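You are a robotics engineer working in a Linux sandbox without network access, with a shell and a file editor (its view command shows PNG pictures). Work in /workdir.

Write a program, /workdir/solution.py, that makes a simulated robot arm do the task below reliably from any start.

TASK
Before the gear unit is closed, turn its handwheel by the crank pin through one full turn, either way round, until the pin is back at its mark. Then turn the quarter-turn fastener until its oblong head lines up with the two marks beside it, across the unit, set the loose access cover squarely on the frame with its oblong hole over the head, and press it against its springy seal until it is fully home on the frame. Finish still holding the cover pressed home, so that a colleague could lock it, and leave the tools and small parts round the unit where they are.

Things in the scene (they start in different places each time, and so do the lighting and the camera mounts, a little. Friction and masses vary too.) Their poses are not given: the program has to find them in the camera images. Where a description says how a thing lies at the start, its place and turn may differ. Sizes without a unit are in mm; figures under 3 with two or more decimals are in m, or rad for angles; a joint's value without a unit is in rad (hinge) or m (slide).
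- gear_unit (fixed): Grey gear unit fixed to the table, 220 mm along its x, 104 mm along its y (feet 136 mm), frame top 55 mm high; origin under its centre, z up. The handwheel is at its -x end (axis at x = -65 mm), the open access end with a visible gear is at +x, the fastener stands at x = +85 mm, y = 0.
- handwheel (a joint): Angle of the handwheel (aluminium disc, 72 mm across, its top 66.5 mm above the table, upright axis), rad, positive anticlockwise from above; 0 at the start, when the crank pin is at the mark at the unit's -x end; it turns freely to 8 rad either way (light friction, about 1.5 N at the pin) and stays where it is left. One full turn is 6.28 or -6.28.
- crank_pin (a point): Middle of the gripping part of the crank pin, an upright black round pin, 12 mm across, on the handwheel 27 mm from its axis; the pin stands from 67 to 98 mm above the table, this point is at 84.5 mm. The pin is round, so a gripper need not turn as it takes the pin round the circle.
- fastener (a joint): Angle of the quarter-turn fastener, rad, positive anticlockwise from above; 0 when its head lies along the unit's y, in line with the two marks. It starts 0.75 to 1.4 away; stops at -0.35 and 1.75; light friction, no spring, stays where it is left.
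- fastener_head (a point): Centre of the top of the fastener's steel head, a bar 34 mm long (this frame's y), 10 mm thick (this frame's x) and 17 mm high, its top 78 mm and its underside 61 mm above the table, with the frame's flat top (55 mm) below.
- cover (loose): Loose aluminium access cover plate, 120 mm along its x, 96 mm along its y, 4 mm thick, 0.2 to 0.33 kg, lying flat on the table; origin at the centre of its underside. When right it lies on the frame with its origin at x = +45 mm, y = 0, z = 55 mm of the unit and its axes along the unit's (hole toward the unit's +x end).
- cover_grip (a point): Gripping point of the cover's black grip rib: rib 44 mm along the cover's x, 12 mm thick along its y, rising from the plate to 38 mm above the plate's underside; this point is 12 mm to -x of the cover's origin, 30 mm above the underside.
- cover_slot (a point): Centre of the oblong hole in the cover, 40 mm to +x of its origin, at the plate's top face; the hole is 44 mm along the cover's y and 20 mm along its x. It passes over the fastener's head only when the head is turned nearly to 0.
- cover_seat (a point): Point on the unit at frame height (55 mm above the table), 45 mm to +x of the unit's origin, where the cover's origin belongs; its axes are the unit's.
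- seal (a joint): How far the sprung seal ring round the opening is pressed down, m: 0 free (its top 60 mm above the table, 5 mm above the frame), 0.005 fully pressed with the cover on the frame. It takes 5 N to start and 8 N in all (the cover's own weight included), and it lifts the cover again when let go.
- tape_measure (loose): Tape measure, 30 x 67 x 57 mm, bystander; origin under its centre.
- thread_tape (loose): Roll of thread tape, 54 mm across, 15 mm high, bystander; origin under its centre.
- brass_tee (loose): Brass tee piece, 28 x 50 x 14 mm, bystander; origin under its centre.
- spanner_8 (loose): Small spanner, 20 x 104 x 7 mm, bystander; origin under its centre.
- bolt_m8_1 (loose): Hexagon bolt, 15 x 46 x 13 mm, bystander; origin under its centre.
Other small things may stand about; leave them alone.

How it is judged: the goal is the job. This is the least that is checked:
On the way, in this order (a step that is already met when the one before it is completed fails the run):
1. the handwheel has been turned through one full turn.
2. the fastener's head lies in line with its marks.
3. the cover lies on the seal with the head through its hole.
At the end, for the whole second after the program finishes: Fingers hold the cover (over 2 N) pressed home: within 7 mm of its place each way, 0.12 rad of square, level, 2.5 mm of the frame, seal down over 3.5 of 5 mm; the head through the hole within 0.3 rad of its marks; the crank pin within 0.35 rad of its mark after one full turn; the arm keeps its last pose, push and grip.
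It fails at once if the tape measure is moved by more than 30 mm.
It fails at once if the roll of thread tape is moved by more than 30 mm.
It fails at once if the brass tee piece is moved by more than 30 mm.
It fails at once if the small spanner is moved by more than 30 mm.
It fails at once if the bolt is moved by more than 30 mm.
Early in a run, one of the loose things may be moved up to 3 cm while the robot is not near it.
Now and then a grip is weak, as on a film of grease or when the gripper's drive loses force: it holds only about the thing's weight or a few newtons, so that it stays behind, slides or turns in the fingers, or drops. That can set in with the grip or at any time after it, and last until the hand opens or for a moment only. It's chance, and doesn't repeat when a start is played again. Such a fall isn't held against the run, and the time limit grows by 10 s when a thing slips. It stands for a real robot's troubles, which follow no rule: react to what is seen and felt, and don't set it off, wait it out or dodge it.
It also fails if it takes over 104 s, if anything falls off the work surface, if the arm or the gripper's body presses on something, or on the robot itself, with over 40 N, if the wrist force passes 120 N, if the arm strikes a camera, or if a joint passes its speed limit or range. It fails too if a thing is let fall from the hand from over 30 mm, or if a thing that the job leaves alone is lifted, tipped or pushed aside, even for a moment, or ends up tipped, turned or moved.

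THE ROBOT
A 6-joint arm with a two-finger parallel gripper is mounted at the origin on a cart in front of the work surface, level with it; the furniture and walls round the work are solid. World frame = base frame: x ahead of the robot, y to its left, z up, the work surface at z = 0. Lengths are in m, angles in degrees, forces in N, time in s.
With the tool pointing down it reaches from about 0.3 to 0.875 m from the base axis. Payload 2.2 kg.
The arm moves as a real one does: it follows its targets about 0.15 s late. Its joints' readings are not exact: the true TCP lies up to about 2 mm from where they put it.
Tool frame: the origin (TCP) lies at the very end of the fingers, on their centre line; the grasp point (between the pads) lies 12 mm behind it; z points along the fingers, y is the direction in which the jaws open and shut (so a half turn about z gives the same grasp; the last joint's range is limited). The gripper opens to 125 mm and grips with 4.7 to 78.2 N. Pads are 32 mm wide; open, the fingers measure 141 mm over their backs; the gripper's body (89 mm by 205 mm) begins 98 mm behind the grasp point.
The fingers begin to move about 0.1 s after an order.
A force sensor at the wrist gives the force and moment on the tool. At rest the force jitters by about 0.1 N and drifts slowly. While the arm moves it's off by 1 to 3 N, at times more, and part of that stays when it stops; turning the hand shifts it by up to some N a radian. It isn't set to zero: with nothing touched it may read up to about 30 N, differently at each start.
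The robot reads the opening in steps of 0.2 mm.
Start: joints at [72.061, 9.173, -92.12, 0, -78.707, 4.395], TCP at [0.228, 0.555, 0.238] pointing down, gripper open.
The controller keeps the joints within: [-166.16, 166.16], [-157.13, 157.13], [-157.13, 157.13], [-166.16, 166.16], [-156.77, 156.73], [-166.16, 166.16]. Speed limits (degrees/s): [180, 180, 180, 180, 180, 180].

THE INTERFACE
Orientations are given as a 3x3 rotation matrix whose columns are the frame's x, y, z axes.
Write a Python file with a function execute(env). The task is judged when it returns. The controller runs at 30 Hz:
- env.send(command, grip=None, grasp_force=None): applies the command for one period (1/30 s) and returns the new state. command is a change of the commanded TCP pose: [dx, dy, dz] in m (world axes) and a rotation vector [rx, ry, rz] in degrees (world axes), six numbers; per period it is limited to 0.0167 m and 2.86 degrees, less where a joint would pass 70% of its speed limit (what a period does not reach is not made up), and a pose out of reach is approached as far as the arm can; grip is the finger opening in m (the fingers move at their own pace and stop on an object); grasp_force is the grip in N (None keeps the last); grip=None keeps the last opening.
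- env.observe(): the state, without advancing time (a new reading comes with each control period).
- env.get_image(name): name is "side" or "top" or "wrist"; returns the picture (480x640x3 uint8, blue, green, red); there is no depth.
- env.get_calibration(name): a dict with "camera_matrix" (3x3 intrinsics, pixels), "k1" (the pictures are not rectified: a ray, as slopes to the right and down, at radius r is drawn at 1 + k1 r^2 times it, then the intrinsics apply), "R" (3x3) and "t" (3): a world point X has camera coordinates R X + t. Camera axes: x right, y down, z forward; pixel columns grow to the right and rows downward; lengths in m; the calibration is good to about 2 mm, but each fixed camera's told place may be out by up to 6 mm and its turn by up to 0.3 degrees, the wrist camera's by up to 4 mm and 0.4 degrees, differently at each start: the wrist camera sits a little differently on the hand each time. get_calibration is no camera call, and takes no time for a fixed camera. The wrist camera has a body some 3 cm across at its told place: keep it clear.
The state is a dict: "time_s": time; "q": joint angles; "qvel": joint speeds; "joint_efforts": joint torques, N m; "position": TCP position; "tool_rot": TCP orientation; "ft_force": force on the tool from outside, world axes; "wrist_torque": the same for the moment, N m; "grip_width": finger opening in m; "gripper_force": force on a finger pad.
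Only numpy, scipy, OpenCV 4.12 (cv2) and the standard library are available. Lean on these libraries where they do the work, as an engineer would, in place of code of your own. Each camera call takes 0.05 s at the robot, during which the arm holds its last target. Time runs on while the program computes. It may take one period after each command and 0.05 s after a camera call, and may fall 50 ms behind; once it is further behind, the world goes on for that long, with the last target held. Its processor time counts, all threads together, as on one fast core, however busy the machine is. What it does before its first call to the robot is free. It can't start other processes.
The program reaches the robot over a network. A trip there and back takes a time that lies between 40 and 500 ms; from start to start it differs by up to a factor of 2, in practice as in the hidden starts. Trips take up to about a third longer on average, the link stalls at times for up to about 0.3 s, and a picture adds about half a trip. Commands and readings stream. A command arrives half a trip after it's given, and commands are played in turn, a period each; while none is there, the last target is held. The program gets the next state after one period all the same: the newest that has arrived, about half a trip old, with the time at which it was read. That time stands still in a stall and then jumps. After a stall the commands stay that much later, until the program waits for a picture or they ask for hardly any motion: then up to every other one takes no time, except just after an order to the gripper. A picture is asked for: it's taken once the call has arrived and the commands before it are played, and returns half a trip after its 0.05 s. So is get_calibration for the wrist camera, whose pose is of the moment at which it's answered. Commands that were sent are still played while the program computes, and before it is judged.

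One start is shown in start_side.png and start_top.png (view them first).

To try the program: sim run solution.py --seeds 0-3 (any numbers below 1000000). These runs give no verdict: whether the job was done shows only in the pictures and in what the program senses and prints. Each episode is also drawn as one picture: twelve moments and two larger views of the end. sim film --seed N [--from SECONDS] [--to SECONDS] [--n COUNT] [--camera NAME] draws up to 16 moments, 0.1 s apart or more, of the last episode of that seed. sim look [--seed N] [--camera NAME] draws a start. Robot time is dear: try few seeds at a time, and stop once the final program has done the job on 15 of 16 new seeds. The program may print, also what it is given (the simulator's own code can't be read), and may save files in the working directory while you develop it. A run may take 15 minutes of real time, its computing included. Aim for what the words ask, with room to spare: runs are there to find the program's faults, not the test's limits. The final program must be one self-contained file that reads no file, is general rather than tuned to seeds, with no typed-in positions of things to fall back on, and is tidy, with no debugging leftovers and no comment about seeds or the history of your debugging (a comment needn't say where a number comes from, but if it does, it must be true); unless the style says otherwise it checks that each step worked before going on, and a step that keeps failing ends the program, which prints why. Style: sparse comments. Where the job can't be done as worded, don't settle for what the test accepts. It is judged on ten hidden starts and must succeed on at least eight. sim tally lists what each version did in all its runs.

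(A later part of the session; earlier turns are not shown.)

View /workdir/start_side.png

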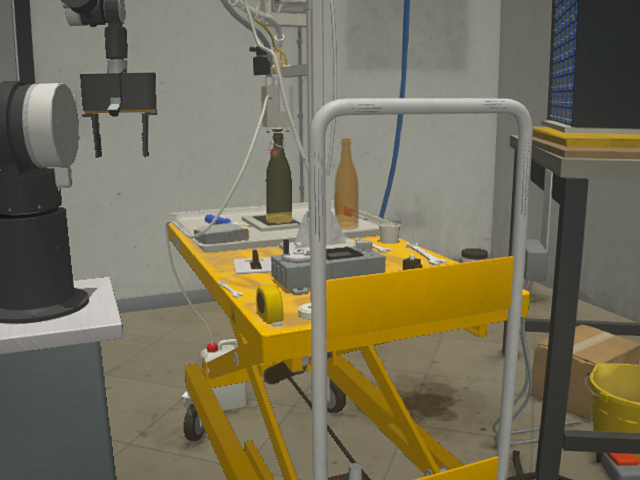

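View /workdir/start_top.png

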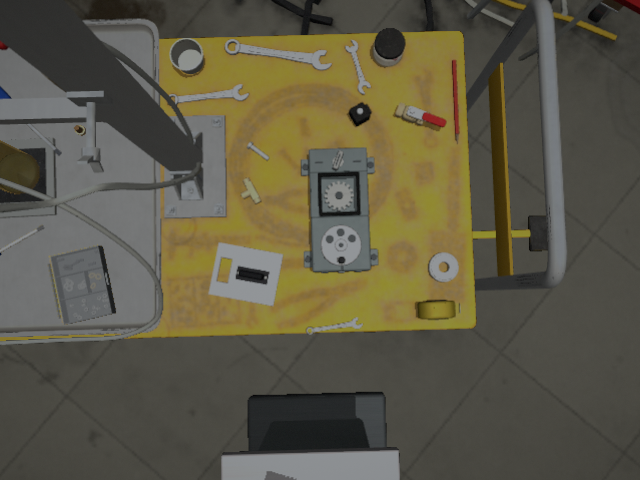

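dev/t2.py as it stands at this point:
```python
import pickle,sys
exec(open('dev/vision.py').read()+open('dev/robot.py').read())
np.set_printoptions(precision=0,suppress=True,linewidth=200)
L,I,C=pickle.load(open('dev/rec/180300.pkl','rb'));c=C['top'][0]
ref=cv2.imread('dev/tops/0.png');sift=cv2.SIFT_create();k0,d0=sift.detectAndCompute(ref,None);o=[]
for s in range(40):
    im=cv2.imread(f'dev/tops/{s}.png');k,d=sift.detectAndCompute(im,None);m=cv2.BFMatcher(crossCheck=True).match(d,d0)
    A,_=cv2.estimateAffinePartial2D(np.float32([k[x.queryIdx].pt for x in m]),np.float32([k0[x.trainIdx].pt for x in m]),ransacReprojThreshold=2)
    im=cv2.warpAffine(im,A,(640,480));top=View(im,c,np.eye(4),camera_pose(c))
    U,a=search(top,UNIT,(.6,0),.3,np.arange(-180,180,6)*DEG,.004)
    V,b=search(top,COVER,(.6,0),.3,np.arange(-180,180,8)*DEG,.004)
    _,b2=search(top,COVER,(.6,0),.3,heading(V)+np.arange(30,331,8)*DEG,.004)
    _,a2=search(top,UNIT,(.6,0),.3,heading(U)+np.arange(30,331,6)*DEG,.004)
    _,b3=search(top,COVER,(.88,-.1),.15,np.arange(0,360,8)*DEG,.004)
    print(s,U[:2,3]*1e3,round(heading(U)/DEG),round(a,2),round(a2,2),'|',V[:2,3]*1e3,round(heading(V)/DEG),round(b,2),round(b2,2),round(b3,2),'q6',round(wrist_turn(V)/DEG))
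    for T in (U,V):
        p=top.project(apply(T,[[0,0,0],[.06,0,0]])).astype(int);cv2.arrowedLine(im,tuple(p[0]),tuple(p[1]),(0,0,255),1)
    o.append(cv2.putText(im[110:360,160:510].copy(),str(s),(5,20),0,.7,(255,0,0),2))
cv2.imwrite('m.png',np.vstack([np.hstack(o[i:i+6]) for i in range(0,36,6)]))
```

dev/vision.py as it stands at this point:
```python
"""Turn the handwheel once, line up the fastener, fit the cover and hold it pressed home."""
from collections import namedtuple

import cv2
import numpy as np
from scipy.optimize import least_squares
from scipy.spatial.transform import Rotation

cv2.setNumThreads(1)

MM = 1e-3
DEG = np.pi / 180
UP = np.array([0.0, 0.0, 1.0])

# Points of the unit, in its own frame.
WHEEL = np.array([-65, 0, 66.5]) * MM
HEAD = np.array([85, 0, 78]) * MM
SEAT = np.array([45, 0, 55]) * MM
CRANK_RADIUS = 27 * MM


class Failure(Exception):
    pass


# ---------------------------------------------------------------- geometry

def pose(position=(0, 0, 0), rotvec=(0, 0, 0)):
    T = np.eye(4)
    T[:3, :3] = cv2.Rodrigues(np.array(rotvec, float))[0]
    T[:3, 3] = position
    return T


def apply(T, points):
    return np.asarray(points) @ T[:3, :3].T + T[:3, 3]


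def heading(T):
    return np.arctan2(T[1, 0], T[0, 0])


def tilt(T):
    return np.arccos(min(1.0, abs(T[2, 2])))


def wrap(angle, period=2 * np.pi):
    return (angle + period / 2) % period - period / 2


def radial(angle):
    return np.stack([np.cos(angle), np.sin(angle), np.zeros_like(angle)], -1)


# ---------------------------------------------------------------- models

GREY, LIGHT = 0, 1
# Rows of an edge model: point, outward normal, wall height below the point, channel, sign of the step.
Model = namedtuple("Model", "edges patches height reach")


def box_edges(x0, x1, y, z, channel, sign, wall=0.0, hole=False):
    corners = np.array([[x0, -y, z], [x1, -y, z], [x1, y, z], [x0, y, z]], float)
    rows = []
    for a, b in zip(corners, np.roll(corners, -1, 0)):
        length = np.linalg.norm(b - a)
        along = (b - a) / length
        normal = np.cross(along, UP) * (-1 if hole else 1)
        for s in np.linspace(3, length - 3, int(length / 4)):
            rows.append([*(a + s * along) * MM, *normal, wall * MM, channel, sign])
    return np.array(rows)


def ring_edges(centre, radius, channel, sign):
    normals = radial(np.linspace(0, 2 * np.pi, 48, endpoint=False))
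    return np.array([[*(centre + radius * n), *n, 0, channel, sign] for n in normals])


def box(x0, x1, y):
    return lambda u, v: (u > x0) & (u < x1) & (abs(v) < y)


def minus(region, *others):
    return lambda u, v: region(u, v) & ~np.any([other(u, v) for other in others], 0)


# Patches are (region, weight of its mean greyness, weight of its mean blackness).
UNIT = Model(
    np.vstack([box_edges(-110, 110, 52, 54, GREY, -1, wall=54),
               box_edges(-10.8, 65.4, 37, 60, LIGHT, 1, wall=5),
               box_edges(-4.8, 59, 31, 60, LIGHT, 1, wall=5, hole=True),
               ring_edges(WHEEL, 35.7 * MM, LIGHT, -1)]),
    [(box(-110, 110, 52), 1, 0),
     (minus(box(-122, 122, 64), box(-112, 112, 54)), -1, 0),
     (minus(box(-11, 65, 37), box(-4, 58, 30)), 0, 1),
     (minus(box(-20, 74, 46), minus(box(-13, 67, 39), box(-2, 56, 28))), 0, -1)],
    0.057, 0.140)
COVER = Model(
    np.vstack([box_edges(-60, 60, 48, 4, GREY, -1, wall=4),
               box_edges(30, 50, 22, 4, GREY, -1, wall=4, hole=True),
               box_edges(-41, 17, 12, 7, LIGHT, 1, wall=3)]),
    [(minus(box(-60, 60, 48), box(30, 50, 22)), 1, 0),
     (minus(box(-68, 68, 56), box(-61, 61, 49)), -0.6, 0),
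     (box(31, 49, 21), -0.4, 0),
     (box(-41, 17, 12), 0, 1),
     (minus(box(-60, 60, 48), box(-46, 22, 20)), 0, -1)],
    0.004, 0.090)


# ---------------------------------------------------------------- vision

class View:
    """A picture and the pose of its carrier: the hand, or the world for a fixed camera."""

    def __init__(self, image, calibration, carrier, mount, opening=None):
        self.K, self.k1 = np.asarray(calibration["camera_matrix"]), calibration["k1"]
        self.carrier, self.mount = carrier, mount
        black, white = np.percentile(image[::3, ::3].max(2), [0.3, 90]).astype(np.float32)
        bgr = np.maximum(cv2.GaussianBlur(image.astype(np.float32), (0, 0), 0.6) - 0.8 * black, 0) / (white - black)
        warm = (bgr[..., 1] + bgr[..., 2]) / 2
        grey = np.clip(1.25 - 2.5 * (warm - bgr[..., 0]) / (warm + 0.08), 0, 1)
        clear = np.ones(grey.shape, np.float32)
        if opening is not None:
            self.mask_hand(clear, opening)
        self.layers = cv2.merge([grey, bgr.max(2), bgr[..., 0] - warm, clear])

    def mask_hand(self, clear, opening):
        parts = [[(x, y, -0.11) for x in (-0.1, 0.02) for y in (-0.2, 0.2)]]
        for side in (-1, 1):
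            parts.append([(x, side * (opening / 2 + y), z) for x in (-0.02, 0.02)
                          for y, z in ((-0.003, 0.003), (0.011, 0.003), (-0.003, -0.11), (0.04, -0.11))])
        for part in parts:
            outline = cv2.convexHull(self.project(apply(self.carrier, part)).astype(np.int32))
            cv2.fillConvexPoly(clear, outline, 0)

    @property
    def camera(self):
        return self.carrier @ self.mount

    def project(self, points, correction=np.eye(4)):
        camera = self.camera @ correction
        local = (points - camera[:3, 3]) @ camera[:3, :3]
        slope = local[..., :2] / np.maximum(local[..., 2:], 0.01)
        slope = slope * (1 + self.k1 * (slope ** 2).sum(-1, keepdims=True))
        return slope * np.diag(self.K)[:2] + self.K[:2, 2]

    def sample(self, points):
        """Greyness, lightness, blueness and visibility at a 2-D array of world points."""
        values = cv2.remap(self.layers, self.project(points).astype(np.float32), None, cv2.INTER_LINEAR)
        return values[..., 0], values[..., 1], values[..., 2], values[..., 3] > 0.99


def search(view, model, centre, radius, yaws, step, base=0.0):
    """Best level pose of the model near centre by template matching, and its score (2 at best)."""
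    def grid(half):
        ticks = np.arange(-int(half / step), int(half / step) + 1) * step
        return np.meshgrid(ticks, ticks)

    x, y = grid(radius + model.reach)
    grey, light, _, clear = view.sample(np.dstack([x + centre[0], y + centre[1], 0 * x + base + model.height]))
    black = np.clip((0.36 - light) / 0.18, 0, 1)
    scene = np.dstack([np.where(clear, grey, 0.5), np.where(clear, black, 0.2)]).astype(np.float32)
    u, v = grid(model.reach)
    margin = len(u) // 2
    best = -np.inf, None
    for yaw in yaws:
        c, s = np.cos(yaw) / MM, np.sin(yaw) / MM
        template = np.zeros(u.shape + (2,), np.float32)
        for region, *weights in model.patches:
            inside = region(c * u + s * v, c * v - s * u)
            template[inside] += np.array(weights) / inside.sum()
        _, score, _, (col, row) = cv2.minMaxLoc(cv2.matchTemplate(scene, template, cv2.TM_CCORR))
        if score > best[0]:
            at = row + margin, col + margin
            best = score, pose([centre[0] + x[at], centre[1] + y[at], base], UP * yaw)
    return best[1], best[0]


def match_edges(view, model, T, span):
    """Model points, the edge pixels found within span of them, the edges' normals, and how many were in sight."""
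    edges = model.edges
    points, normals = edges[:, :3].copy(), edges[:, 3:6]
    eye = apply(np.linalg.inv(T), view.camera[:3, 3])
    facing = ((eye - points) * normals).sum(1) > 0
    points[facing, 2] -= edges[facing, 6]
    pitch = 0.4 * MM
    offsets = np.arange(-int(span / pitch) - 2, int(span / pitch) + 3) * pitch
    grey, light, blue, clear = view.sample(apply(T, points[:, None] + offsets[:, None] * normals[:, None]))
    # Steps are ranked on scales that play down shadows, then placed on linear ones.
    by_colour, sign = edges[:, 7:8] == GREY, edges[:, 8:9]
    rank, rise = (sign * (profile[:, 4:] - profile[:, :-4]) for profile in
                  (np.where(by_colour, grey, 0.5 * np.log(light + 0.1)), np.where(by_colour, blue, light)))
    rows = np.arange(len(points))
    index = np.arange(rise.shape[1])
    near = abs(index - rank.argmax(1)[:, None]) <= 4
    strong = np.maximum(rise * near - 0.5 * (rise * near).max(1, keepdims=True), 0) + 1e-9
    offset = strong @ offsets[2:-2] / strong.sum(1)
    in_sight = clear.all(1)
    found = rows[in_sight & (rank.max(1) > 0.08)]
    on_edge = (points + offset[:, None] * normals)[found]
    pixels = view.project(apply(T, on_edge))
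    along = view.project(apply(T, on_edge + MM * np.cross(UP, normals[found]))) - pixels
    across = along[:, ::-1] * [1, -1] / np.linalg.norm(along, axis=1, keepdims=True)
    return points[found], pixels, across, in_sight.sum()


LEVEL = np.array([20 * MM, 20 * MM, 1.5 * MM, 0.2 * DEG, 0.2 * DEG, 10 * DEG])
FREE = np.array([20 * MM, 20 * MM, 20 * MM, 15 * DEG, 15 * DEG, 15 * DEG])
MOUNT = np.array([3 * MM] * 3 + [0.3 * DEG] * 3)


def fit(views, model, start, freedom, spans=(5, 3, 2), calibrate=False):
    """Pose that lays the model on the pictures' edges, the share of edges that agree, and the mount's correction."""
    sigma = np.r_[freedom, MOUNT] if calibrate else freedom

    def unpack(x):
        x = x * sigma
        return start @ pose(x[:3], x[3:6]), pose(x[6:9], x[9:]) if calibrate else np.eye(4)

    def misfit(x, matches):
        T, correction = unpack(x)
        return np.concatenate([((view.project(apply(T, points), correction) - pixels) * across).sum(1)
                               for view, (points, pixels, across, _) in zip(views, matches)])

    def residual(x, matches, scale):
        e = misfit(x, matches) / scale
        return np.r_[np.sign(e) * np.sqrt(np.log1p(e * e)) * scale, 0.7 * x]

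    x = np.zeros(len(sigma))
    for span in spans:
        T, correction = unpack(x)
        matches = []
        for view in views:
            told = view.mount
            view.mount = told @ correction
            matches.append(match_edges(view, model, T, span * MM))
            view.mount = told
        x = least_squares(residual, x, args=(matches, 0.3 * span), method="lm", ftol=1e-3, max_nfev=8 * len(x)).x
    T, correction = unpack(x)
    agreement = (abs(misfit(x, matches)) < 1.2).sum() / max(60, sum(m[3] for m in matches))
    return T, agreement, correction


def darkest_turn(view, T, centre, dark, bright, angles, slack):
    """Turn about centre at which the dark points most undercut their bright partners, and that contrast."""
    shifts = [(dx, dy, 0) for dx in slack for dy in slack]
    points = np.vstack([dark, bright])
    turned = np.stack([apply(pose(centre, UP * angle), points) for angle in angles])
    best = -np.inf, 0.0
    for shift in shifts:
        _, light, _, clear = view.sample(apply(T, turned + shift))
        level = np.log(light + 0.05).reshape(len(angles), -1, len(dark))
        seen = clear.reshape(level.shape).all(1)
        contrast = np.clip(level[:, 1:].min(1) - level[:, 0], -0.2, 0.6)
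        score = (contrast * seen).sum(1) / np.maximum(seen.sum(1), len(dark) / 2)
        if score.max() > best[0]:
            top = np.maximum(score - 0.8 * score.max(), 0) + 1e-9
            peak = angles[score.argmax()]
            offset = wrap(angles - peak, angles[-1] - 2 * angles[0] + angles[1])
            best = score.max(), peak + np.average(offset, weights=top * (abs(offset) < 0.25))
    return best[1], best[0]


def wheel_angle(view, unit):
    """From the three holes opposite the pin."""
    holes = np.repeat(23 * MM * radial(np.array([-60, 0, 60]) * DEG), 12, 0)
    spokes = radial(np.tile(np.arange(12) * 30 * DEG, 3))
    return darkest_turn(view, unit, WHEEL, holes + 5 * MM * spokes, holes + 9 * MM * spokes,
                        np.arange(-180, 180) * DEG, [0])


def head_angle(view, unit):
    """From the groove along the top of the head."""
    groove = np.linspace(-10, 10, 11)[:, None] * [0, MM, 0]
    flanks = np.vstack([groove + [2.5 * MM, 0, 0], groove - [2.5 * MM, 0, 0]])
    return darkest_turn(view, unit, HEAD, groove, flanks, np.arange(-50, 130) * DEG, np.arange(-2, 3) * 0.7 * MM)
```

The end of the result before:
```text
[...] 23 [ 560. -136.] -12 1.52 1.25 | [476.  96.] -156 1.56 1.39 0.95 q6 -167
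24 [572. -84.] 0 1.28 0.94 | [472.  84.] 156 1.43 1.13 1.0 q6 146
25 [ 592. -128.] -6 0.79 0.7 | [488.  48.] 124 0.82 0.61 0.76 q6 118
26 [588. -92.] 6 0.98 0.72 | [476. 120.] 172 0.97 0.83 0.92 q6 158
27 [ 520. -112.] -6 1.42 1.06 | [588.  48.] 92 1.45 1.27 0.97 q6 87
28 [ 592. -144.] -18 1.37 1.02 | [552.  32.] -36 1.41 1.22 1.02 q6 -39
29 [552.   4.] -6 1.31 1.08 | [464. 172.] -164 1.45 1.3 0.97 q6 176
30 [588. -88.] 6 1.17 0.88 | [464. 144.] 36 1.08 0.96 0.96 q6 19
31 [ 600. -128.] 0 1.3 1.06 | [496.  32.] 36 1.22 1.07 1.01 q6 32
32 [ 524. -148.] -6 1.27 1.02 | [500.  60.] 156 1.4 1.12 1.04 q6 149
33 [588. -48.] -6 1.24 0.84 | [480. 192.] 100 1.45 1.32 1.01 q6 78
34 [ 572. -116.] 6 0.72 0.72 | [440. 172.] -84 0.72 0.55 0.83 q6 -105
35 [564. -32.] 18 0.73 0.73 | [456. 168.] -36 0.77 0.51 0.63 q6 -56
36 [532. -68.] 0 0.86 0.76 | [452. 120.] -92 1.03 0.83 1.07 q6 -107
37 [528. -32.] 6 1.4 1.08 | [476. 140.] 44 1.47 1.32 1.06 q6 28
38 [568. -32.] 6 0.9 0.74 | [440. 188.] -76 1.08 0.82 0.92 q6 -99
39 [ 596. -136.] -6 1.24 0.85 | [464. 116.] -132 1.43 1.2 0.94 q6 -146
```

```bash
cd /workdir; python3 - <<'E'
s=open('dev/vision.py').read()
a=s.index('GREY, LIGHT = 0, 1');b=s.index('# ---------------------------------------------------------------- vision')
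s=s[:a]+'''# Edge rows: point, outward normal, wall height below the point, signs of the outward steps in greyness and lightness.
# Cues: channel, region where it is high, region where it is low, usual contrast. Regions are in mm.
Model = namedtuple("Model", "edges cues height reach")
GREY, LIGHT = 0, 1


def box_edges(x0, x1, y, z, wall, grey=0, light=0, hole=False):
    corners = np.array([[x0, -y, z], [x1, -y, z], [x1, y, z], [x0, y, z]], float)
    rows = []
    for a, b in zip(corners, np.roll(corners, -1, 0)):
        length = np.linalg.norm(b - a)
        along = (b - a) / length
        normal = np.cross(along, UP) * (-1 if hole else 1)
        for s in np.linspace(3, length - 3, int(length / 4)):
            rows.append([*(a + s * along) * MM, *normal, wall * MM, grey, light])
    return np.array(rows)


def disc_edges(centre, radius):
    normals = radial(np.linspace(0, 2 * np.pi, 48, endpoint=False))
    return np.array([[*(centre + radius * n), *n, 0, 0, -1] for n in normals])


def box(x0, x1, y):
    return lambda u, v: (u > x0) & (u < x1) & (abs(v) < y)


def minus(region, hole):
    return lambda u, v: region(u, v) & ~hole(u, v)


UNIT = Model(
    np.vstack([box_edges(-110, 110, 52, 54, 54, grey=-1),
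               box_edges(-10.8, 65.4, 37, 60, 5, light=1),
               box_edges(-4.8, 59, 31, 60, 5, light=1, hole=True),
               disc_edges(WHEEL, 35.7 * MM)]),
    [(GREY, box(-110, 110, 52), minus(box(-122, 122, 64), box(-112, 112, 54)), 0.8),
     (LIGHT, minus(box(-20, 74, 46), minus(box(-13, 67, 39), box(-2, 56, 28))),
      minus(box(-11, 65, 37), box(-4, 58, 30)), 0.8)],
    0.057, 0.140)
COVER = Model(
    np.vstack([box_edges(-60, 60, 48, 4, 4, grey=-1, light=-1),
               box_edges(30, 50, 22, 4, 4, grey=-1, light=-1, hole=True),
               box_edges(-41, 17, 12, 7, 3, light=1)]),
    [(GREY, minus(box(-60, 60, 48), box(30, 50, 22)), minus(box(-68, 68, 56), box(-61, 61, 49)), 0.8),
     (GREY, minus(box(20, 60, 34), box(29, 51, 23)), box(31, 49, 21), 0.8),
     (LIGHT, minus(box(-54, 28, 30), box(-45, 21, 19)), box(-41, 17, 12), 1.0)],
    0.004, 0.090)


'''+s[b:]
old=s[s.index("        black, white = np.perc"):s.index("        clear = np.ones")]
s=s.replace(old,'''        white = np.float32(np.percentile(image[::4, ::4].max(2), 90))
        bgr = cv2.GaussianBlur(image.astype(np.float32), (0, 0), 0.6) / white
        warm = (bgr[..., 1] + bgr[..., 2]) / 2
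        grey = np.clip(1.25 - 2.5 * (warm - bgr[..., 0]) / (warm + 0.06), 0, 1)
''')
a=s.index('    black = np.clip((0.36');b=s.index('        if score > best[0]:\n            at')
s=s[:a]+'''    scene = np.where(clear, grey, 0.5), np.log(np.where(clear, light, 0.5) + 0.1)
    u, v = grid(model.reach)
    margin = len(u) // 2
    best = -np.inf, None
    for yaw in yaws:
        c, s = np.cos(yaw) / MM, np.sin(yaw) / MM
        local = c * u + s * v, c * v - s * u
        scores = 1.0
        for channel, high, low, usual in model.cues:
            high, low = high(*local), low(*local)
            template = (high / high.sum() - low / low.sum()).astype(np.float32)
            contrast = cv2.matchTemplate(scene[channel], template, cv2.TM_CCORR)
            scores = scores * np.tanh(np.maximum(contrast, 0) / usual)
        _, score, _, (col, row) = cv2.minMaxLoc(scores ** (1 / len(model.cues)))
'''+s[b:]
s=s.replace("its score (2 at best)","its score from 0 to 1")
a=s.index("    by_colour, sign =");b=s.index("    rows = np.arange(len(points))")
s=s[:a]+'''    grey_rank, grey_rise, light_rank, light_rise = (
        edges[:, [column]] * (profile[:, 4:] - profile[:, :-4])
        for column, profile in ((7, grey), (7, blue), (8, 0.5 * np.log(light + 0.1)), (8, light)))
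    by_colour = (grey_rank.max(1) > light_rank.max(1))[:, None]
    rank, rise = np.where(by_colour, grey_rank, light_rank), np.where(by_colour, grey_rise, light_rise)
'''+s[b:]
s=s.replace("rank.max(1) > 0.08","rank.max(1) > 0.05")
open('dev/vision.py','w').write(s)
E
time python3 dev/t2.py
```

```text
0 [ 572. -176.] -18 0.74 0.6 | [456.  80.] 84 0.77 0.61 0.4 q6 74
1 [ 528. -112.] 18 0.72 0.6 | [508.  52.] -28 0.78 0.6 0.4 q6 -34
2 [572. -52.] -12 0.75 0.61 | [448. 160.] -4 0.79 0.6 0.4 q6 -24
3 [576. -92.] 6 0.73 0.59 | [476.  92.] 52 0.79 0.58 0.4 q6 41
4 [ 528. -136.] -18 0.76 0.65 | [464. 104.] -148 0.81 0.61 0.37 q6 -161
5 [ 560. -104.] -6 0.77 0.65 | [552.  36.] -44 0.77 0.57 0.38 q6 -48
6 [540. -32.] -6 0.66 0.56 | [480. 172.] -76 0.74 0.51 0.36 q6 -96
7 [596. -16.] -6 0.77 0.63 | [460. 160.] -68 0.8 0.55 0.4 q6 -87
8 [520. -76.] 12 0.76 0.66 | [460. 108.] 28 0.81 0.56 0.37 q6 15
9 [ 600. -112.] 6 0.73 0.64 | [448.  60.] -116 0.81 0.59 0.39 q6 -124
10 [ 572. -152.] -12 0.73 0.61 | [512.  40.] -76 0.7 0.55 0.39 q6 -80
11 [ 504. -124.] -18 0.74 0.63 | [440. 212.] 172 0.74 0.56 0.4 q6 146
12 [ 604. -164.] -12 0.77 0.69 | [500.  16.] -100 0.78 0.57 0.39 q6 -102
13 [ 588. -108.] -6 0.68 0.55 | [484. 152.] -60 0.73 0.48 0.36 q6 -77
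14 [ 568. -104.] 12 0.75 0.62 | [536.  64.] 124 0.8 0.58 0.4 q6 117
15 [528. -52.] -18 0.66 0.53 | [460. 140.] 92 0.65 0.5 0.34 q6 75
16 [592. -80.] -6 0.77 0.61 | [444. 184.] 4 0.79 0.63 0.38 q6 -19
17 [ 536. -112.] -6 0.67 0.56 | [468.  72.] 60 0.74 0.55 0.36 q6 51
18 [ 564. -116.] -12 0.75 0.61 | [464. 160.] 44 0.8 0.57 0.4 q6 25
19 [572. -72.] -12 0.73 0.61 | [456. 156.] -116 0.74 0.53 0.41 q6 -135
20 [ 512. -144.] 0 0.66 0.55 | [528.  44.] 116 0.81 0.6 0.4 q6 111
21 [548. -20.] -12 0.61 0.53 | [476. 184.] -76 0.68 0.51 0.34 q6 -97
22 [ 580. -132.] 6 0.77 0.64 | [448.  80.] 92 0.77 0.58 0.37 q6 82
23 [ 560. -136.] -12 0.73 0.62 | [476.  96.] -156 0.81 0.6 0.4 q6 -167
24 [572. -84.] 0 0.76 0.61 | [472.  84.] 156 0.8 0.55 0.36 q6 146
25 [ 592. -128.] -6 0.59 0.48 | [488.  48.] 124 0.7 0.5 0.35 q6 118
26 [588. -92.] 6 0.7 0.56 | [476. 120.] 172 0.74 0.53 0.37 q6 158
27 [ 520. -112.] -6 0.77 0.64 | [588.  48.] 92 0.79 0.56 0.39 q6 87
28 [ 592. -144.] -18 0.76 0.61 | [552.  32.] -36 0.79 0.56 0.38 q6 -39
29 [552.   4.] -6 0.74 0.64 | [464. 172.] -164 0.79 0.59 0.4 q6 176
30 [588. -84.] 0 0.71 0.57 | [464. 144.] 36 0.75 0.53 0.4 q6 19
31 [ 600. -128.] 0 0.77 0.66 | [496.  32.] 36 0.76 0.56 0.37 q6 32
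32 [ 524. -148.] -6 0.78 0.67 | [500.  60.] 156 0.8 0.48 0.37 q6 149
33 [588. -48.] -6 0.74 0.57 | [480. 192.] 100 0.78 0.61 0.38 q6 78
34 [ 572. -116.] 6 0.64 0.53 | [440. 172.] -84 0.69 0.49 0.33 q6 -105
35 [564. -32.] 18 0.62 0.53 | [456. 168.] -36 0.72 0.46 0.31 q6 -56
36 [532. -68.] -6 0.68 0.55 | [452. 120.] -92 0.76 0.48 0.37 q6 -107
37 [528. -32.] 6 0.78 0.65 | [476. 140.] 44 0.79 0.58 0.39 q6 28
38 [568. -32.] 6 0.7 0.58 | [440. 188.] -76 0.75 0.56 0.33 q6 -99
39 [ 596. -136.] -6 0.76 0.6 | [464. 116.] -132 0.81 0.6 0.39 q6 -146

real	0m9.513s
user	0m9.908s
sys	0m0.104s
```

```bash
cd /workdir; python3 - <<'E'
s=open('dev/vision.py').read()
s=s.replace('''    0.004, 0.090)
''','''    0.004, 0.090)
RIB = COVER._replace(cues=COVER.cues[2:])
''')
open('dev/vision.py','w').write(s)
E
cat > dev/job.py <<'E'


# ---------------------------------------------------------------- the job

TRIES = 4
HOVER = 0.115
TURN = 2 * np.pi
PIN_WIDTH, HEAD_WIDTH = 12 * MM, 10 * MM
PRESS_FORCE = 20.0
ARM_STIFFNESS = 4.5 / MM

Grasp = namedtuple("Grasp", "hand width")
# The rib is taken by its sides, or by its ends where the last joint cannot turn far enough.
BY_SIDES = Grasp(hand_at(np.eye(4), (-6 * MM, 0, 11 * MM)), 12 * MM)
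BY_ENDS = Grasp(hand_at(np.eye(4), (-12 * MM, 0, 12 * MM), 90 * DEG), 44 * MM)


def note(robot, text):
    print(f"{robot.state['time_s']:5.1f} s  {text}")


def levelled(T, z=0.0):
    return pose((T[0, 3], T[1, 3], z), UP * heading(T))


def survey(robot):
    """Rough poses of the unit and the cover from the top camera."""
    for _ in range(TRIES):
        view = robot.overview()
        unit, unit_score = search(view, UNIT, (0.6, 0), 0.3, np.arange(-180, 180, 6) * DEG, 4 * MM)
        cover, cover_score = search(view, COVER, (0.6, 0), 0.3, np.arange(-180, 180, 8) * DEG, 4 * MM)
        if min(unit_score, cover_score) > 0.45:
            return unit, cover
    raise Failure("the top camera does not show both the unit and the cover")


def look_across(robot, unit):
    robot.open(0.03, wait=False)
    robot.move(hand_at(unit, (0, -0.025, 0.125), 90 * DEG))
    return robot.look()


def measure_unit(robot, unit):
    """Two views a quarter turn apart give the unit's pose and the wrist camera's true mount."""
    for _ in range(TRIES):
        robot.open(0.1, wait=False)
        robot.move(hand_at(unit, (-0.05, 0, 0.14)))
        robot.hold(0.5)
        along = robot.look()
        # The controller's first target is not quite where the arm was read to be.
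        robot.target = robot.hand
        unit, _ = search(along, UNIT, unit[:2, 3], 0.03, heading(unit) + np.arange(-10, 11, 2) * DEG, 2 * MM)
        unit = levelled(fit([along], UNIT, unit, LEVEL)[0])
        across = look_across(robot, unit)
        unit, agreement, correction = fit([along, across], UNIT, unit, LEVEL, (10, 6, 3, 2), calibrate=True)
        DBG(robot, 'unit', sh(unit), agreement, sh(correction))
        unit = levelled(unit)
        if agreement > 0.6:
            robot.mount = across.mount = robot.mount @ correction
            return unit, across
    raise Failure("the unit's edges do not fit the wrist pictures")


def read_wheel(view, unit, expected):
    """Wheel angle, counted in the turn nearest to expected; None if the holes are not seen."""
    angle, contrast = wheel_angle(view, unit)
    print('   wheel', angle, contrast)
    return expected + wrap(angle - expected) if contrast > 0.2 else None


def crank(robot, unit, angle):
    """Take the pin from angle to just past a full turn; returns how far the hand got with it."""
    def on_pin(angle):
        return at_height(hand_at(unit, WHEEL - CRANK_RADIUS * radial(angle), 90 * DEG), 0.081)

    def sweep(start, end):
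        for s in ramped(max(abs(end - start) / 1.1, 0.3), 0.3):
            robot.step(on_pin(start + s * (end - start)))
            if not robot.holds(PIN_WIDTH) or np.linalg.norm(robot.force - rest) > 45:
                return False
        return True

    robot.move(at_height(on_pin(angle), HOVER))
    robot.arrive()
    rest = robot.force
    if not robot.descend(on_pin(angle)) or not robot.grasp(6, PIN_WIDTH):
        return angle
    # The pin rolls back a little between the pads, so the hand has to lead it.
    goal = TURN + (0.15 if angle < TURN else 0.0)
    for _ in range(TRIES):
        if not sweep(angle, goal):
            x, y, _ = WHEEL - apply(np.linalg.inv(unit), robot.hand[:3, 3])
            last = WHEEL - apply(np.linalg.inv(unit), robot.target[:3, 3])
            return None
        angle = goal
        seen = read_wheel(robot.look(), unit, angle)
        if seen is None or 0.015 < seen - TURN < 0.09:
            break
        goal = angle + np.clip(TURN + 0.05 - seen, -0.3, 0.3)
    return angle
E
python3 - <<'E'
s=open('/workdir/dev/job.py').read()
a=s.index('    def sweep(start, end):')
s=s[:a]+'''    robot.move(at_height(on_pin(angle), HOVER))
    robot.arrive()
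    rest = robot.force
    if not robot.descend(on_pin(angle)) or not robot.grasp(6, PIN_WIDTH):
        return angle
    # The pin rolls back a little between the pads, so the hand has to lead it.
    goal = TURN + (0.15 if angle < TURN else 0.0)
    for _ in range(TRIES):
        for angle in angle + (goal - angle) * ramped(max(abs(goal - angle) / 1.1, 0.3), 0.3):
            robot.step(on_pin(angle))
            if not robot.holds(PIN_WIDTH) or np.linalg.norm(robot.force - rest) > 45:
                note(robot, "lost the crank pin")
                return angle
        seen = read_wheel(robot.look(), unit, angle)
        if seen is None or 0.015 < seen - TURN < 0.09:
            break
        goal = angle + np.clip(TURN + 0.05 - seen, -0.3, 0.3)
    return angle


def turn_wheel(robot, unit, view):
    """Returns the last view of the unit."""
    angle = read_wheel(view, unit, 0.0)
    for _ in range(TRIES):
        if angle is None:
            raise Failure("the handwheel's angle cannot be read")
        reached = crank(robot, unit, angle)
        robot.open(0.03)
        robot.rise(HOVER)
        view = look_across(robot, unit)
        angle = read_wheel(view, unit, reached)
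        if angle is not None and 0 <= angle - TURN < 0.15:
            note(robot, f"handwheel turned {angle:.2f} rad")
            return view
    raise Failure("the handwheel does not come round to its mark")


def turn_fastener(robot, unit, view):
    def on_head(angle):
        return at_height(hand_at(unit, HEAD, angle - 90 * DEG), 0.066)

    angle, contrast = head_angle(view, unit)
    for _ in range(TRIES):
        DBG(robot, 'head', angle, contrast)
        if contrast < 0.08:
            raise Failure("the fastener's angle cannot be read")
        robot.move(at_height(on_head(angle), HOVER))
        robot.arrive()
        if robot.descend(on_head(angle)) and robot.grasp(25, HEAD_WIDTH):
            robot.move(on_head(0.0), turn_speed=55 * DEG)
            robot.catch_up()
        robot.open(0.03)
        robot.rise(HOVER)
        robot.move(hand_at(unit, (0.05, 0.04, 0.125), -90 * DEG))
        view = robot.look()
        angle, contrast = head_angle(view, unit)
        DBG(robot, 'head', angle, contrast, wheel_angle(view, unit), sh(np.linalg.inv(unit) @ fit([view], UNIT, unit, LEVEL)[0]))
        if contrast >= 0.08 and abs(angle) < 0.07:
            note(robot, f"fastener at {angle:.2f} rad")
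            return
    raise Failure("the fastener does not line up with its marks")


def look_down_on(robot, cover, z):
    over = at_height(hand_at(levelled(cover), (-0.02, 0, 0)), z)
    excess = wrist_turn(over) - np.clip(wrist_turn(over), -150 * DEG, 150 * DEG)
    robot.rise(HOVER)
    robot.open(0.12, wait=False)
    robot.move(over @ pose(rotvec=UP * excess))
    return robot.look()


def fallen_cover(view, near):
    """Pose of a cover that may lie at any height and slant, sought outward from its black rib."""
    rib, _ = search(view, RIB, near[:2, 3], 0.12, np.arange(0, 180, 6) * DEG, 2.5 * MM, base=0.04)
    eye, middle = view.camera[:3, 3], apply(rib, (-12 * MM, 0, 15 * MM))
    fits = []
    for z in (0.015, 0.045, 0.08):
        centre = eye + (middle - eye) * (z - eye[2]) / (middle[2] - eye[2])
        for yaw in (0, np.pi):
            for lean in ((0, 0, 0), (0.4, 0, 0), (-0.4, 0, 0), (0, 0.3, 0), (0, -0.3, 0)):
                start = pose(centre, UP * (heading(rib) + yaw)) @ pose(rotvec=lean) @ pose((12 * MM, 0, -15 * MM))
                fits.append(fit([view], COVER, start, FREE, (10, 6, 3, 2)))
    return max(fits, key=lambda result: result[1])[0]


def cover_on_table(view, near, radius, yaws):
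    start, score = search(view, COVER, near[:2, 3], radius, heading(near) + yaws * DEG, 2 * MM)
    cover, agreement, _ = fit([view], COVER, start, LEVEL)
    slanted = fit([view], COVER, cover, FREE)[0]
    print('   table', sh(cover), score, agreement, sh(slanted))
    if score > 0.55 and agreement > 0.7 and tilt(slanted) < 5 * DEG and slanted[2, 3] < 15 * MM:
        return levelled(cover)
    return None


def find_cover(robot, near):
    view = look_down_on(robot, near, HOVER)
    cover = cover_on_table(view, near, 0.05, np.arange(-20, 21, 4))
    if cover is not None:
        return cover
    for _ in range(2):
        wide = look_down_on(robot, near, 0.16)
        near = fallen_cover(wide, near)
        close = look_down_on(robot, near, 0.135)
        cover, agreement, _ = fit([wide, close], COVER, near, FREE, (8, 5, 3, 2))
        DBG(robot, 'fallen', sh(near), sh(cover), agreement)
        if agreement > 0.55 and tilt(cover) < 40 * DEG:
            return levelled(cover) if tilt(cover) < 3 * DEG and cover[2, 3] < 8 * MM else cover
    raise Failure("the cover is not found lying where it can be gripped")


def over_head(cover, seat):
    """Whether the cover lies on the seal with the head through its hole."""
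    local = np.linalg.inv(seat) @ cover
    slot = apply(local, (40 * MM, 0, 0)) - (40 * MM, 0, 0)
    return np.abs(slot[:2]).max() < 7 * MM and abs(slot[2]) < 12 * MM and tilt(local) < 5 * DEG


def take(robot, cover):
    """Grip the rib; returns the grasp, or None."""
    grasp = BY_SIDES if abs(wrist_turn(cover @ BY_SIDES.hand)) < 162 * DEG else BY_ENDS
    hand = cover @ grasp.hand
    above = hand @ pose((0, 0, -0.04))
    robot.open(grasp.width + 0.026, wait=False)
    robot.move(at_height(above, max(above[2, 3], HOVER)))
    robot.move(above)
    robot.arrive()
    if robot.descend(hand) and robot.grasp(50, grasp.width):
        return grasp
    let_go(robot, grasp)
    return None


def let_go(robot, grasp):
    robot.open(grasp.width + 0.026)
    robot.move(robot.target @ pose((0, 0, -0.035)), speed=0.15, ramp=0.2)


def in_hand(robot, view, grasp, held):
    """The cover's pose in the hand if it is still about as held, else None."""
    expected = robot.hand @ held
    seen, agreement, _ = fit([view], COVER, expected, FREE, (3, 2))
    shift = np.linalg.inv(expected) @ seen
    DBG(robot, 'in hand', sh(shift), agreement, robot.width, robot.state['gripper_force'])
    if not robot.holds(grasp.width) or agreement < 0.55 or tilt(shift) > 3 * DEG or abs(shift[2, 3]) > 7 * MM:
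        return None
    return held @ levelled(fit([view], COVER, expected, LEVEL, (3, 2))[0] if False else shift)


def put_back(robot, grasp, source):
    """Set a slipping cover down where it was, and let it settle in a slack grip."""
    hand = source @ grasp.hand
    if np.linalg.norm(robot.target[:2, 3] - hand[:2, 3]) > 0.02:
        robot.rise(0.16)
        robot.move(at_height(hand, 0.16), stop=lambda: robot.width < grasp.width / 2)
    if robot.width > grasp.width / 2:
        robot.move(at_height(hand, min(robot.target[2, 3], hand[2, 3] + 0.04)), speed=0.15)
        robot.step(force=10)
        robot.move(at_height(hand, hand[2, 3] + 3 * MM), speed=0.05)
        robot.catch_up()


def carry(robot, grasp, source, seat):
    """Bring the cover over the fastener's head; returns its pose in the hand, or None after a slip."""
    def dropped():
        return not robot.holds(grasp.width)

    def over_seat(z):
        return at_height(seat, z) @ np.linalg.inv(held)

    robot.rise(robot.target[2, 3] + 0.02)
    held = in_hand(robot, robot.look(), grasp, np.linalg.inv(grasp.hand))
    if held is None:
        return None
    high = over_seat(0.108 + 0.07 * np.sin(tilt(source)))
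    if (robot.move(at_height(robot.target, max(high[2, 3], robot.target[2, 3])), ramp=0.25, stop=dropped)
            and robot.move(high, stop=dropped) and robot.move(over_seat(0.085), ramp=0.25, stop=dropped)):
        if in_hand(robot, robot.look(), grasp, held) is not None:
            return held
    return None


def press(robot, grasp, held, seat):
    """Lower the cover onto the seal and press it home; True if it is felt and seen to be home."""
    def at(z):
        return at_height(seat, z) @ np.linalg.inv(held)

    robot.move(at(0.063), speed=0.03)
    robot.catch_up()
    rest, z = robot.force[2], SEAT[2] - 1.5 * MM
    robot.step(force=30)
    for _ in range(8):
        robot.move(at(z), speed=0.015, ramp=0.15)
        view = robot.look()
        push, height = robot.force[2] - rest, (robot.hand @ held)[2, 3] - SEAT[2]
        DBG(robot, 'press', z, push, height, robot.state['gripper_force'])
        if not robot.holds(grasp.width) or height < -10 * MM:
            return False
        if abs(push - PRESS_FORCE) < 4:
            break
        z -= np.clip((PRESS_FORCE - push) / ARM_STIFFNESS, -3 * MM, 3 * MM)
    else:
        return False
    cover, agreement, _ = fit([view], COVER, seat, FREE, (3, 2))
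    error = np.linalg.inv(seat) @ cover
    angle, contrast = head_angle(view, seat @ pose(-SEAT))
    DBG(robot, 'home', sh(error), agreement, angle, contrast)
    return (height < 2 * MM and robot.state["gripper_force"] > 10 and agreement > 0.5 and tilt(error) < 3 * DEG
            and np.abs(error[:2, 3]).max() < 4 * MM and abs(heading(error)) < 0.06
            and contrast > 0.08 and abs(angle) < 0.2)


def close_unit(robot, unit, cover):
    seat = unit @ pose(SEAT)
    for _ in range(TRIES + 1):
        cover = find_cover(robot, cover)
        seated = over_head(cover, seat)
        if seated:
            cover = levelled(cover, 0.060)
        grasp = take(robot, cover)
        if grasp is None:
            note(robot, "missed the cover's rib")
            continue
        held = np.linalg.inv(grasp.hand) if seated else carry(robot, grasp, cover, seat)
        if held is None:
            note(robot, "the cover slipped")
            if robot.width > grasp.width / 2:
                put_back(robot, grasp, cover)
        elif press(robot, grasp, held, seat):
            note(robot, "cover held home")
            return
        else:
            note(robot, "the cover is not home")
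            robot.move(at_height(robot.target, (robot.hand[2, 3] + 5 * MM)), speed=0.03)
        cover = robot.target @ np.linalg.inv(grasp.hand)
        let_go(robot, grasp)
    raise Failure("the cover keeps slipping or does not go home")


def execute(env):
    robot = Robot(env)
    try:
        unit, cover = survey(robot)
        unit, view = measure_unit(robot, unit)
        view = turn_wheel(robot, unit, view)
        turn_fastener(robot, unit, view)
        close_unit(robot, unit, cover)
    except Failure as failure:
        note(robot, f"stopped: {failure}")
'''
s=s.replace("levelled(fit([view], COVER, expected, LEVEL, (3, 2))[0] if False else shift)","levelled(shift)")
open('/workdir/dev/job.py','w').write(s)
r=open('/workdir/dev/rec.py').read()
r='''

def sh(T): return np.r_[T[:3,3]*1e3,Rotation.from_matrix(T[:3,:3]).as_rotvec(degrees=True)].round(1)
def DBG(r,*a): print('   %.1f'%r.state['time_s'],*[round(float(x),4) if isinstance(x,(float,np.floating)) else np.array(x) if isinstance(x,tuple) else x for x in a])
'''+r
open('/workdir/dev/rec.py','w').write(r)
E
cat > dev/build.sh <<'E'
cd /workdir; cat dev/vision.py dev/robot.py dev/job.py dev/rec.py > dev/exp.py
E
sh dev/build.sh; sim run dev/exp.py --seeds 20-23
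```

```text
seed 20: ran (94.89 s, 1.12 s of it while the program computed)
  peaks (forces smoothed over 0.04 s; joint_speed as a share of its limit): {'wrist_N': 30.14, 'joint_speed': 0.43}
  printed:
       6.5 unit [ 510.  -148.1    0.2   -0.    -0.2    0.8] 0.8309 [ 1.2 -1.1  0.6 -0.1 -0.1 -0. ]
       wheel -0.006636142918821731 0.588810024839459
       wheel 0.1172723152768045 0.5935750374427209
       wheel 0.12083426019352046 0.5940428880544809
       wheel 0.10619635060534365 0.5908748626708984
       wheel 0.06664145762373375 0.5674845774968466
       wheel 0.048145913676128194 0.5983666506680575
     21.7 s  handwheel turned 6.33 rad
       21.7 head 1.1966 0.3552
       29.8 head -0.0 0.3378 [0.07 0.6 ] [ 0.5  0.2 -0.3  0.  -0.4 -0. ]
     29.8 s  fastener at -0.00 rad
       table [523.3  18.2   6.7   0.1   0.1 117.5] 0.7767118215560913 0.9055555555555556 [523.4  18.4   7.9   1.6   0.2 117.4]
       37.6 in hand [ 0.5 -0.3  2.6  0.1  0.1 -0. ] 1.0 0.0118 49.999
       41.2 in hand [-0.   0.4  6.4 -6.7  0.9  0.2] 0.8065 0.0118 49.9989
     41.2 s  the cover slipped
       table [523.8  18.4   6.1   0.1   0.1 117.5] 0.7733124494552612 0.9111111111111111 [523.9  18.5   7.    1.4   0.4 117.4]
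       53.2 in hand [  1.3  -0.6 -14.5  -4.3  -1.    0.5] 0.8713 0.0118 13.0546
     53.2 s  the cover slipped
       table [525.7  19.8   6.    0.1   0.1 117.5] 0.7831995487213135 0.9277777777777778 [525.7  19.9   6.9   1.4   0.2 117.4]
       61.8 in hand [ 0.  -0.2 -0.4  0.   0.2 -0.1] 1.0 0.0118 49.9998
       65.4 in hand [-0.2 -0.1 -0.  -1.   0.6  0.2] 0.9381 0.0118 49.9991
       68.4 press 0.0535 27.0757 0.0035 29.9981
       69.3 press 0.0551 26.098 0.0035 29.9981
       70.2 press 0.0564 19.2579 0.0035 29.9977
       70.2 home [ 1.5 -1.3 12.5 -2.4 -2.   0.4] 0.8462 0.0022 0.514
     70.2 s  the cover is not home
       table [ 591.3 -126.4   -0.9    0.    -0.     3.8] 0.25212371349334717 0.21666666666666667 [ 592.2 -126.2  -11.9   -0.3    2.4    1.4]
       76.2 fallen [ 559.4 -148.7   74.2    1.2    0.6    0.8] [ 559.4 -148.8   73.1    0.7    0.8    0.8] 0.6694
       80.2 in hand [-4.1 -0.6 -9.8 -1.2 -0.3 -0. ] 0.9451 0.0118 49.9563
     80.2 s  the cover slipped
       table [ 590.5 -127.4    0.8    0.    -0.     5.7] 0.243540421128273 0.23333333333333334 [ 591.2 -125.9   -8.    14.6    0.3    2.8]
       87.0 fallen [ 556.  -148.9   72.5   -0.4   -6.3    1.2] [ 555.9 -148.9   72.    -0.3   -6.1    1.2] 0.7333
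       91.0 in hand [-1.8 -0.2 -8.7 -1.3  5.2 -0. ] 0.96 0.0118 49.9835
     91.0 s  the cover slipped
     93.5 s  stopped: the cover keeps slipping or does not go home
    rec 411477
seed 21: ran (86.33 s, 1.83 s of it while the program computed)
  peaks (forces smoothed over 0.04 s; joint_speed as a share of its limit): {'wrist_N': 40.04, 'joint_speed': 0.57}
  printed:
       6.1 unit [546.3 -23.4   0.1  -0.1  -0.5 -14.1] 0.9052 [ 1.3 -0.6  0.1 -0.4 -0.3 -0.1]
       wheel -0.006869185380142131 0.5865404946463448
       wheel 0.016029471650035865 0.6000000635782877
       wheel 0.015671750427662286 0.5987284111254143
     17.6 s  handwheel turned 6.30 rad
       17.6 head 1.374 0.3094
       25.8 head -0.0031 0.3159 [0.03 0.56] [ 0.2  0.1 -0.2 -0.1 -0.4 -0.1]
     25.8 s  fastener at -0.00 rad
       table [485.7 156.2   4.6   0.1  -0.  -71.5] 0.8370195031166077 0.9833333333333333 [485.6 156.1   4.7   1.1  -0.5 -71.6]
       31.8 in hand [ 0.7 -0.2  3.2 -0.7 -0.9  0.1] 0.9457 0.0118 49.9992
       34.6 in hand [-0.4  0.1  4.1 -0.9  0.8 -0.1] 0.9677 0.0118 49.9987
       37.6 press 0.0535 7.0725 -0.0013 30.0001
       38.5 press 0.0506 12.9226 -0.0032 33.4143
       39.5 press 0.0491 20.5726 -0.0033 36.9147
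       39.5 home [ 0.7 -1.1 10.8 -2.2 -3.6  0.3] 0.8462 0.0004 0.4079
     39.5 s  the cover is not home
       table [624.6 -22.9   0.2   0.   -0.   -8.3] 0.2583901286125183 0.19444444444444445 [624.1 -21.8  -8.1  -2.2   3.4 -13.5]
       45.5 fallen [593.5 -36.3  76.6  -0.9  -0.2 -13.9] [593.6 -36.4  75.6  -1.5   0.1 -13.9] 0.6917
       49.4 in hand [ -5.2   0.5 -10.2   0.3   1.    0.1] 1.0 0.0116 49.8597
     49.4 s  the cover slipped
       table [617.1 -69.6   3.4  -0.    0.  -16.3] 0.3114832043647766 0.19444444444444445 [617.2 -71.3  22.1  19.2  -6.1 -12.4]
       56.2 fallen [588.5 -52.1  62.6  -0.7   0.4 -14.1] [588.4 -52.2  62.2  -0.4   0.3 -14.1] 0.8167
       60.2 in hand [-3.9 -0.5 -0.3 -3.3  9.9  0. ] 0.9111 0.0118 50.0367
     60.2 s  the cover slipped
       table [618.3 -64.1   0.8  -0.    0.  -22.9] 0.2994687557220459 0.1388888888888889 [620.9 -62.8  43.7  -4.1  27.8 -14.6]
       67.3 fallen [587.4 -52.5  62.7  -0.2   0.  -13.5] [587.3 -52.7  62.4  -0.4  -0.  -13.5] 0.8306
       71.2 in hand [-4.  -0.5 -0.6 -3.5 10.4  0.1] 0.9333 0.0118 50.0379
     71.2 s  the cover slipped
       table [618.3 -64.1   1.3  -0.    0.  -21.6] 0.29900646209716797 0.11666666666666667 [621.  -62.6  45.2  -2.3  27.9 -14. ]
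       78.4 fallen [586.7 -53.   62.6  -0.2  -0.1 -12.6] [586.7 -53.1  62.1  -0.2  -0.  -12.5] 0.8611
       82.4 in hand [-3.9 -0.5 -0.5 -3.7 10.6  0. ] 0.9222 0.0118 50.0767
     82.4 s  the cover slipped
     84.9 s  stopped: the cover keeps slipping or does not go home
    rec 511602
seed 22: ran (88.92 s, 2.01 s of it while the program computed)
  peaks (forces smoothed over 0.04 s; joint_speed as a share of its limit): {'wrist_N': 17.2, 'joint_speed': 0.42}
  printed:
       7.1 unit [ 578.  -142.3   -0.4   -0.    -0.4    5.4] 0.8957 [ 1.2 -2.8 -2.2 -0.4 -0.3 -0.1]
       wheel -0.008746033029486629 0.6000000924775095
       wheel 0.06873496871803669 0.6000000880314753
       wheel 0.06874883679440195 0.5976524353027344
     19.0 s  handwheel turned 6.35 rad
       19.0 head 0.7798 0.4059
       27.2 head 0.0022 0.4186 [0.09 0.57] [ 0.4  0.  -0.3 -0.  -0.5 -0.1]
     27.2 s  fastener at 0.00 rad
       table [457.   65.2   4.3   0.    0.   90.4] 0.8364771604537964 0.9777777777777777 [457.   65.2   4.8   0.7   0.2  90.3]
       35.1 in hand [ 0.8 -0.3  2.9  0.   0.2  0. ] 1.0 0.0118 49.9975
       38.3 in hand [-0.4 -0.2  3.   0.2  2.2  0.2] 0.9278 0.0118 49.9963
       41.4 press 0.0535 15.4546 0.0008 30.0026
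       42.4 press 0.0525 18.6915 0.0007 29.9999
       42.4 home [ 2.  -1.4 10.1 -1.1 -5.2  0.4] 0.8913 0.0088 0.5331
     42.4 s  the cover is not home
       table [ 654.6 -115.7    0.7    0.     0.    19.6] 0.2658301591873169 0.13333333333333333 [ 655.2 -122.2   33.6   -9.4    5.2   12.5]
       48.6 fallen [ 623.2 -138.2   66.5    2.7   -2.5    5.1] [ 627.4 -139.1   73.3    0.6    0.1    5.6] 0.6556
       52.8 in hand [  3.5  -0.9 -10.2   0.6   2.1   0.5] 0.6214 0.0118 49.9425
     52.8 s  the cover slipped
       table [ 651.9 -116.3    0.5    0.     0.    13. ] 0.26047199964523315 0.16666666666666666 [ 649.9 -114.6   -2.4   20.9   17.1    9.6]
       59.9 fallen [ 627.9 -139.3   74.2    1.1    0.9    5.4] [ 627.8 -139.4   73.3    1.     1.     5.5] 0.6639
       64.0 in hand [-4.5 -0.3 -5.4 -4.3  4.1  0.2] 0.9239 0.0118 49.9261
     64.0 s  the cover slipped
       table [ 653.7 -123.9    0.5    0.     0.    16.8] 0.25477683544158936 0.1 [ 654.2 -124.1   14.9  -12.    -1.9   18.1]
       71.2 fallen [ 627.9 -139.4   74.1    1.4    1.5    5.4] [ 627.8 -139.4   73.3    1.2    1.4    5.5] 0.6694
       75.3 in hand [ 6.  -5.1 41.2 36.5  3.4 -0.6] 0.6 0.0118 49.8901
     75.3 s  the cover slipped
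       table [ 652.9 -123.4    0.1   -0.     0.    16.7] 0.2517838180065155 0.10555555555555556 [ 653.8 -125.7   16.2    1.3    9.4   18.6]
       82.5 fallen [ 623.  -140.2   69.     0.4   -5.     5.8] [ 627.5 -139.4   73.4    1.     1.3    5.5] 0.6639
       86.6 in hand [ 4.9 -4.4 17.6 32.2  3.6 -0.6] 0.5941 0.0004 0.0
     86.6 s  the cover slipped
     87.5 s  stopped: the cover keeps slipping or does not go home
    rec 346456
seed 23: ran (38.77 s, 0.09 s of it while the program computed)
  peaks (forces smoothed over 0.04 s; joint_speed as a share of its limit): {'wrist_N': 11.14, 'joint_speed': 0.42}
  printed:
       6.4 unit [ 554.6 -136.8    0.4   -0.1   -0.3  -13.6] 0.8907 [ 0.9 -1.5  1.4  0.1 -0.3 -0.1]
       wheel -0.013246486294135017 0.5612144470214844
       wheel -0.08288124229747684 0.6000000635782877
       wheel 0.03036609108052626 0.6000000988995587
       wheel 0.04560138227302801 0.5851061271898674
     19.1 s  handwheel turned 6.33 rad
       19.1 head 1.2205 0.3569
       27.3 head -0.0075 0.4045 [0.09 0.56] [ 0.4  0.6  0.2 -0.  -0.4 -0. ]
     27.3 s  fastener at -0.01 rad
       table [ 481.7   76.1    5.7    0.    -0.1 -152.5] 0.8455918431282043 0.9222222222222223 [ 481.6   76.1    6.2   -0.2   -1.2 -152.5]
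     37.4 s  stopped: the arm does not reach its target
    rec 658813
seed 20 drawn, picture: /workdir/pics/film_7_20.png
seed 21 drawn, picture: /workdir/pics/film_7_21.png
seed 22 drawn, picture: /workdir/pics/film_7_22.png
seed 23 drawn, picture: /workdir/pics/film_7_23.png
4 run
```

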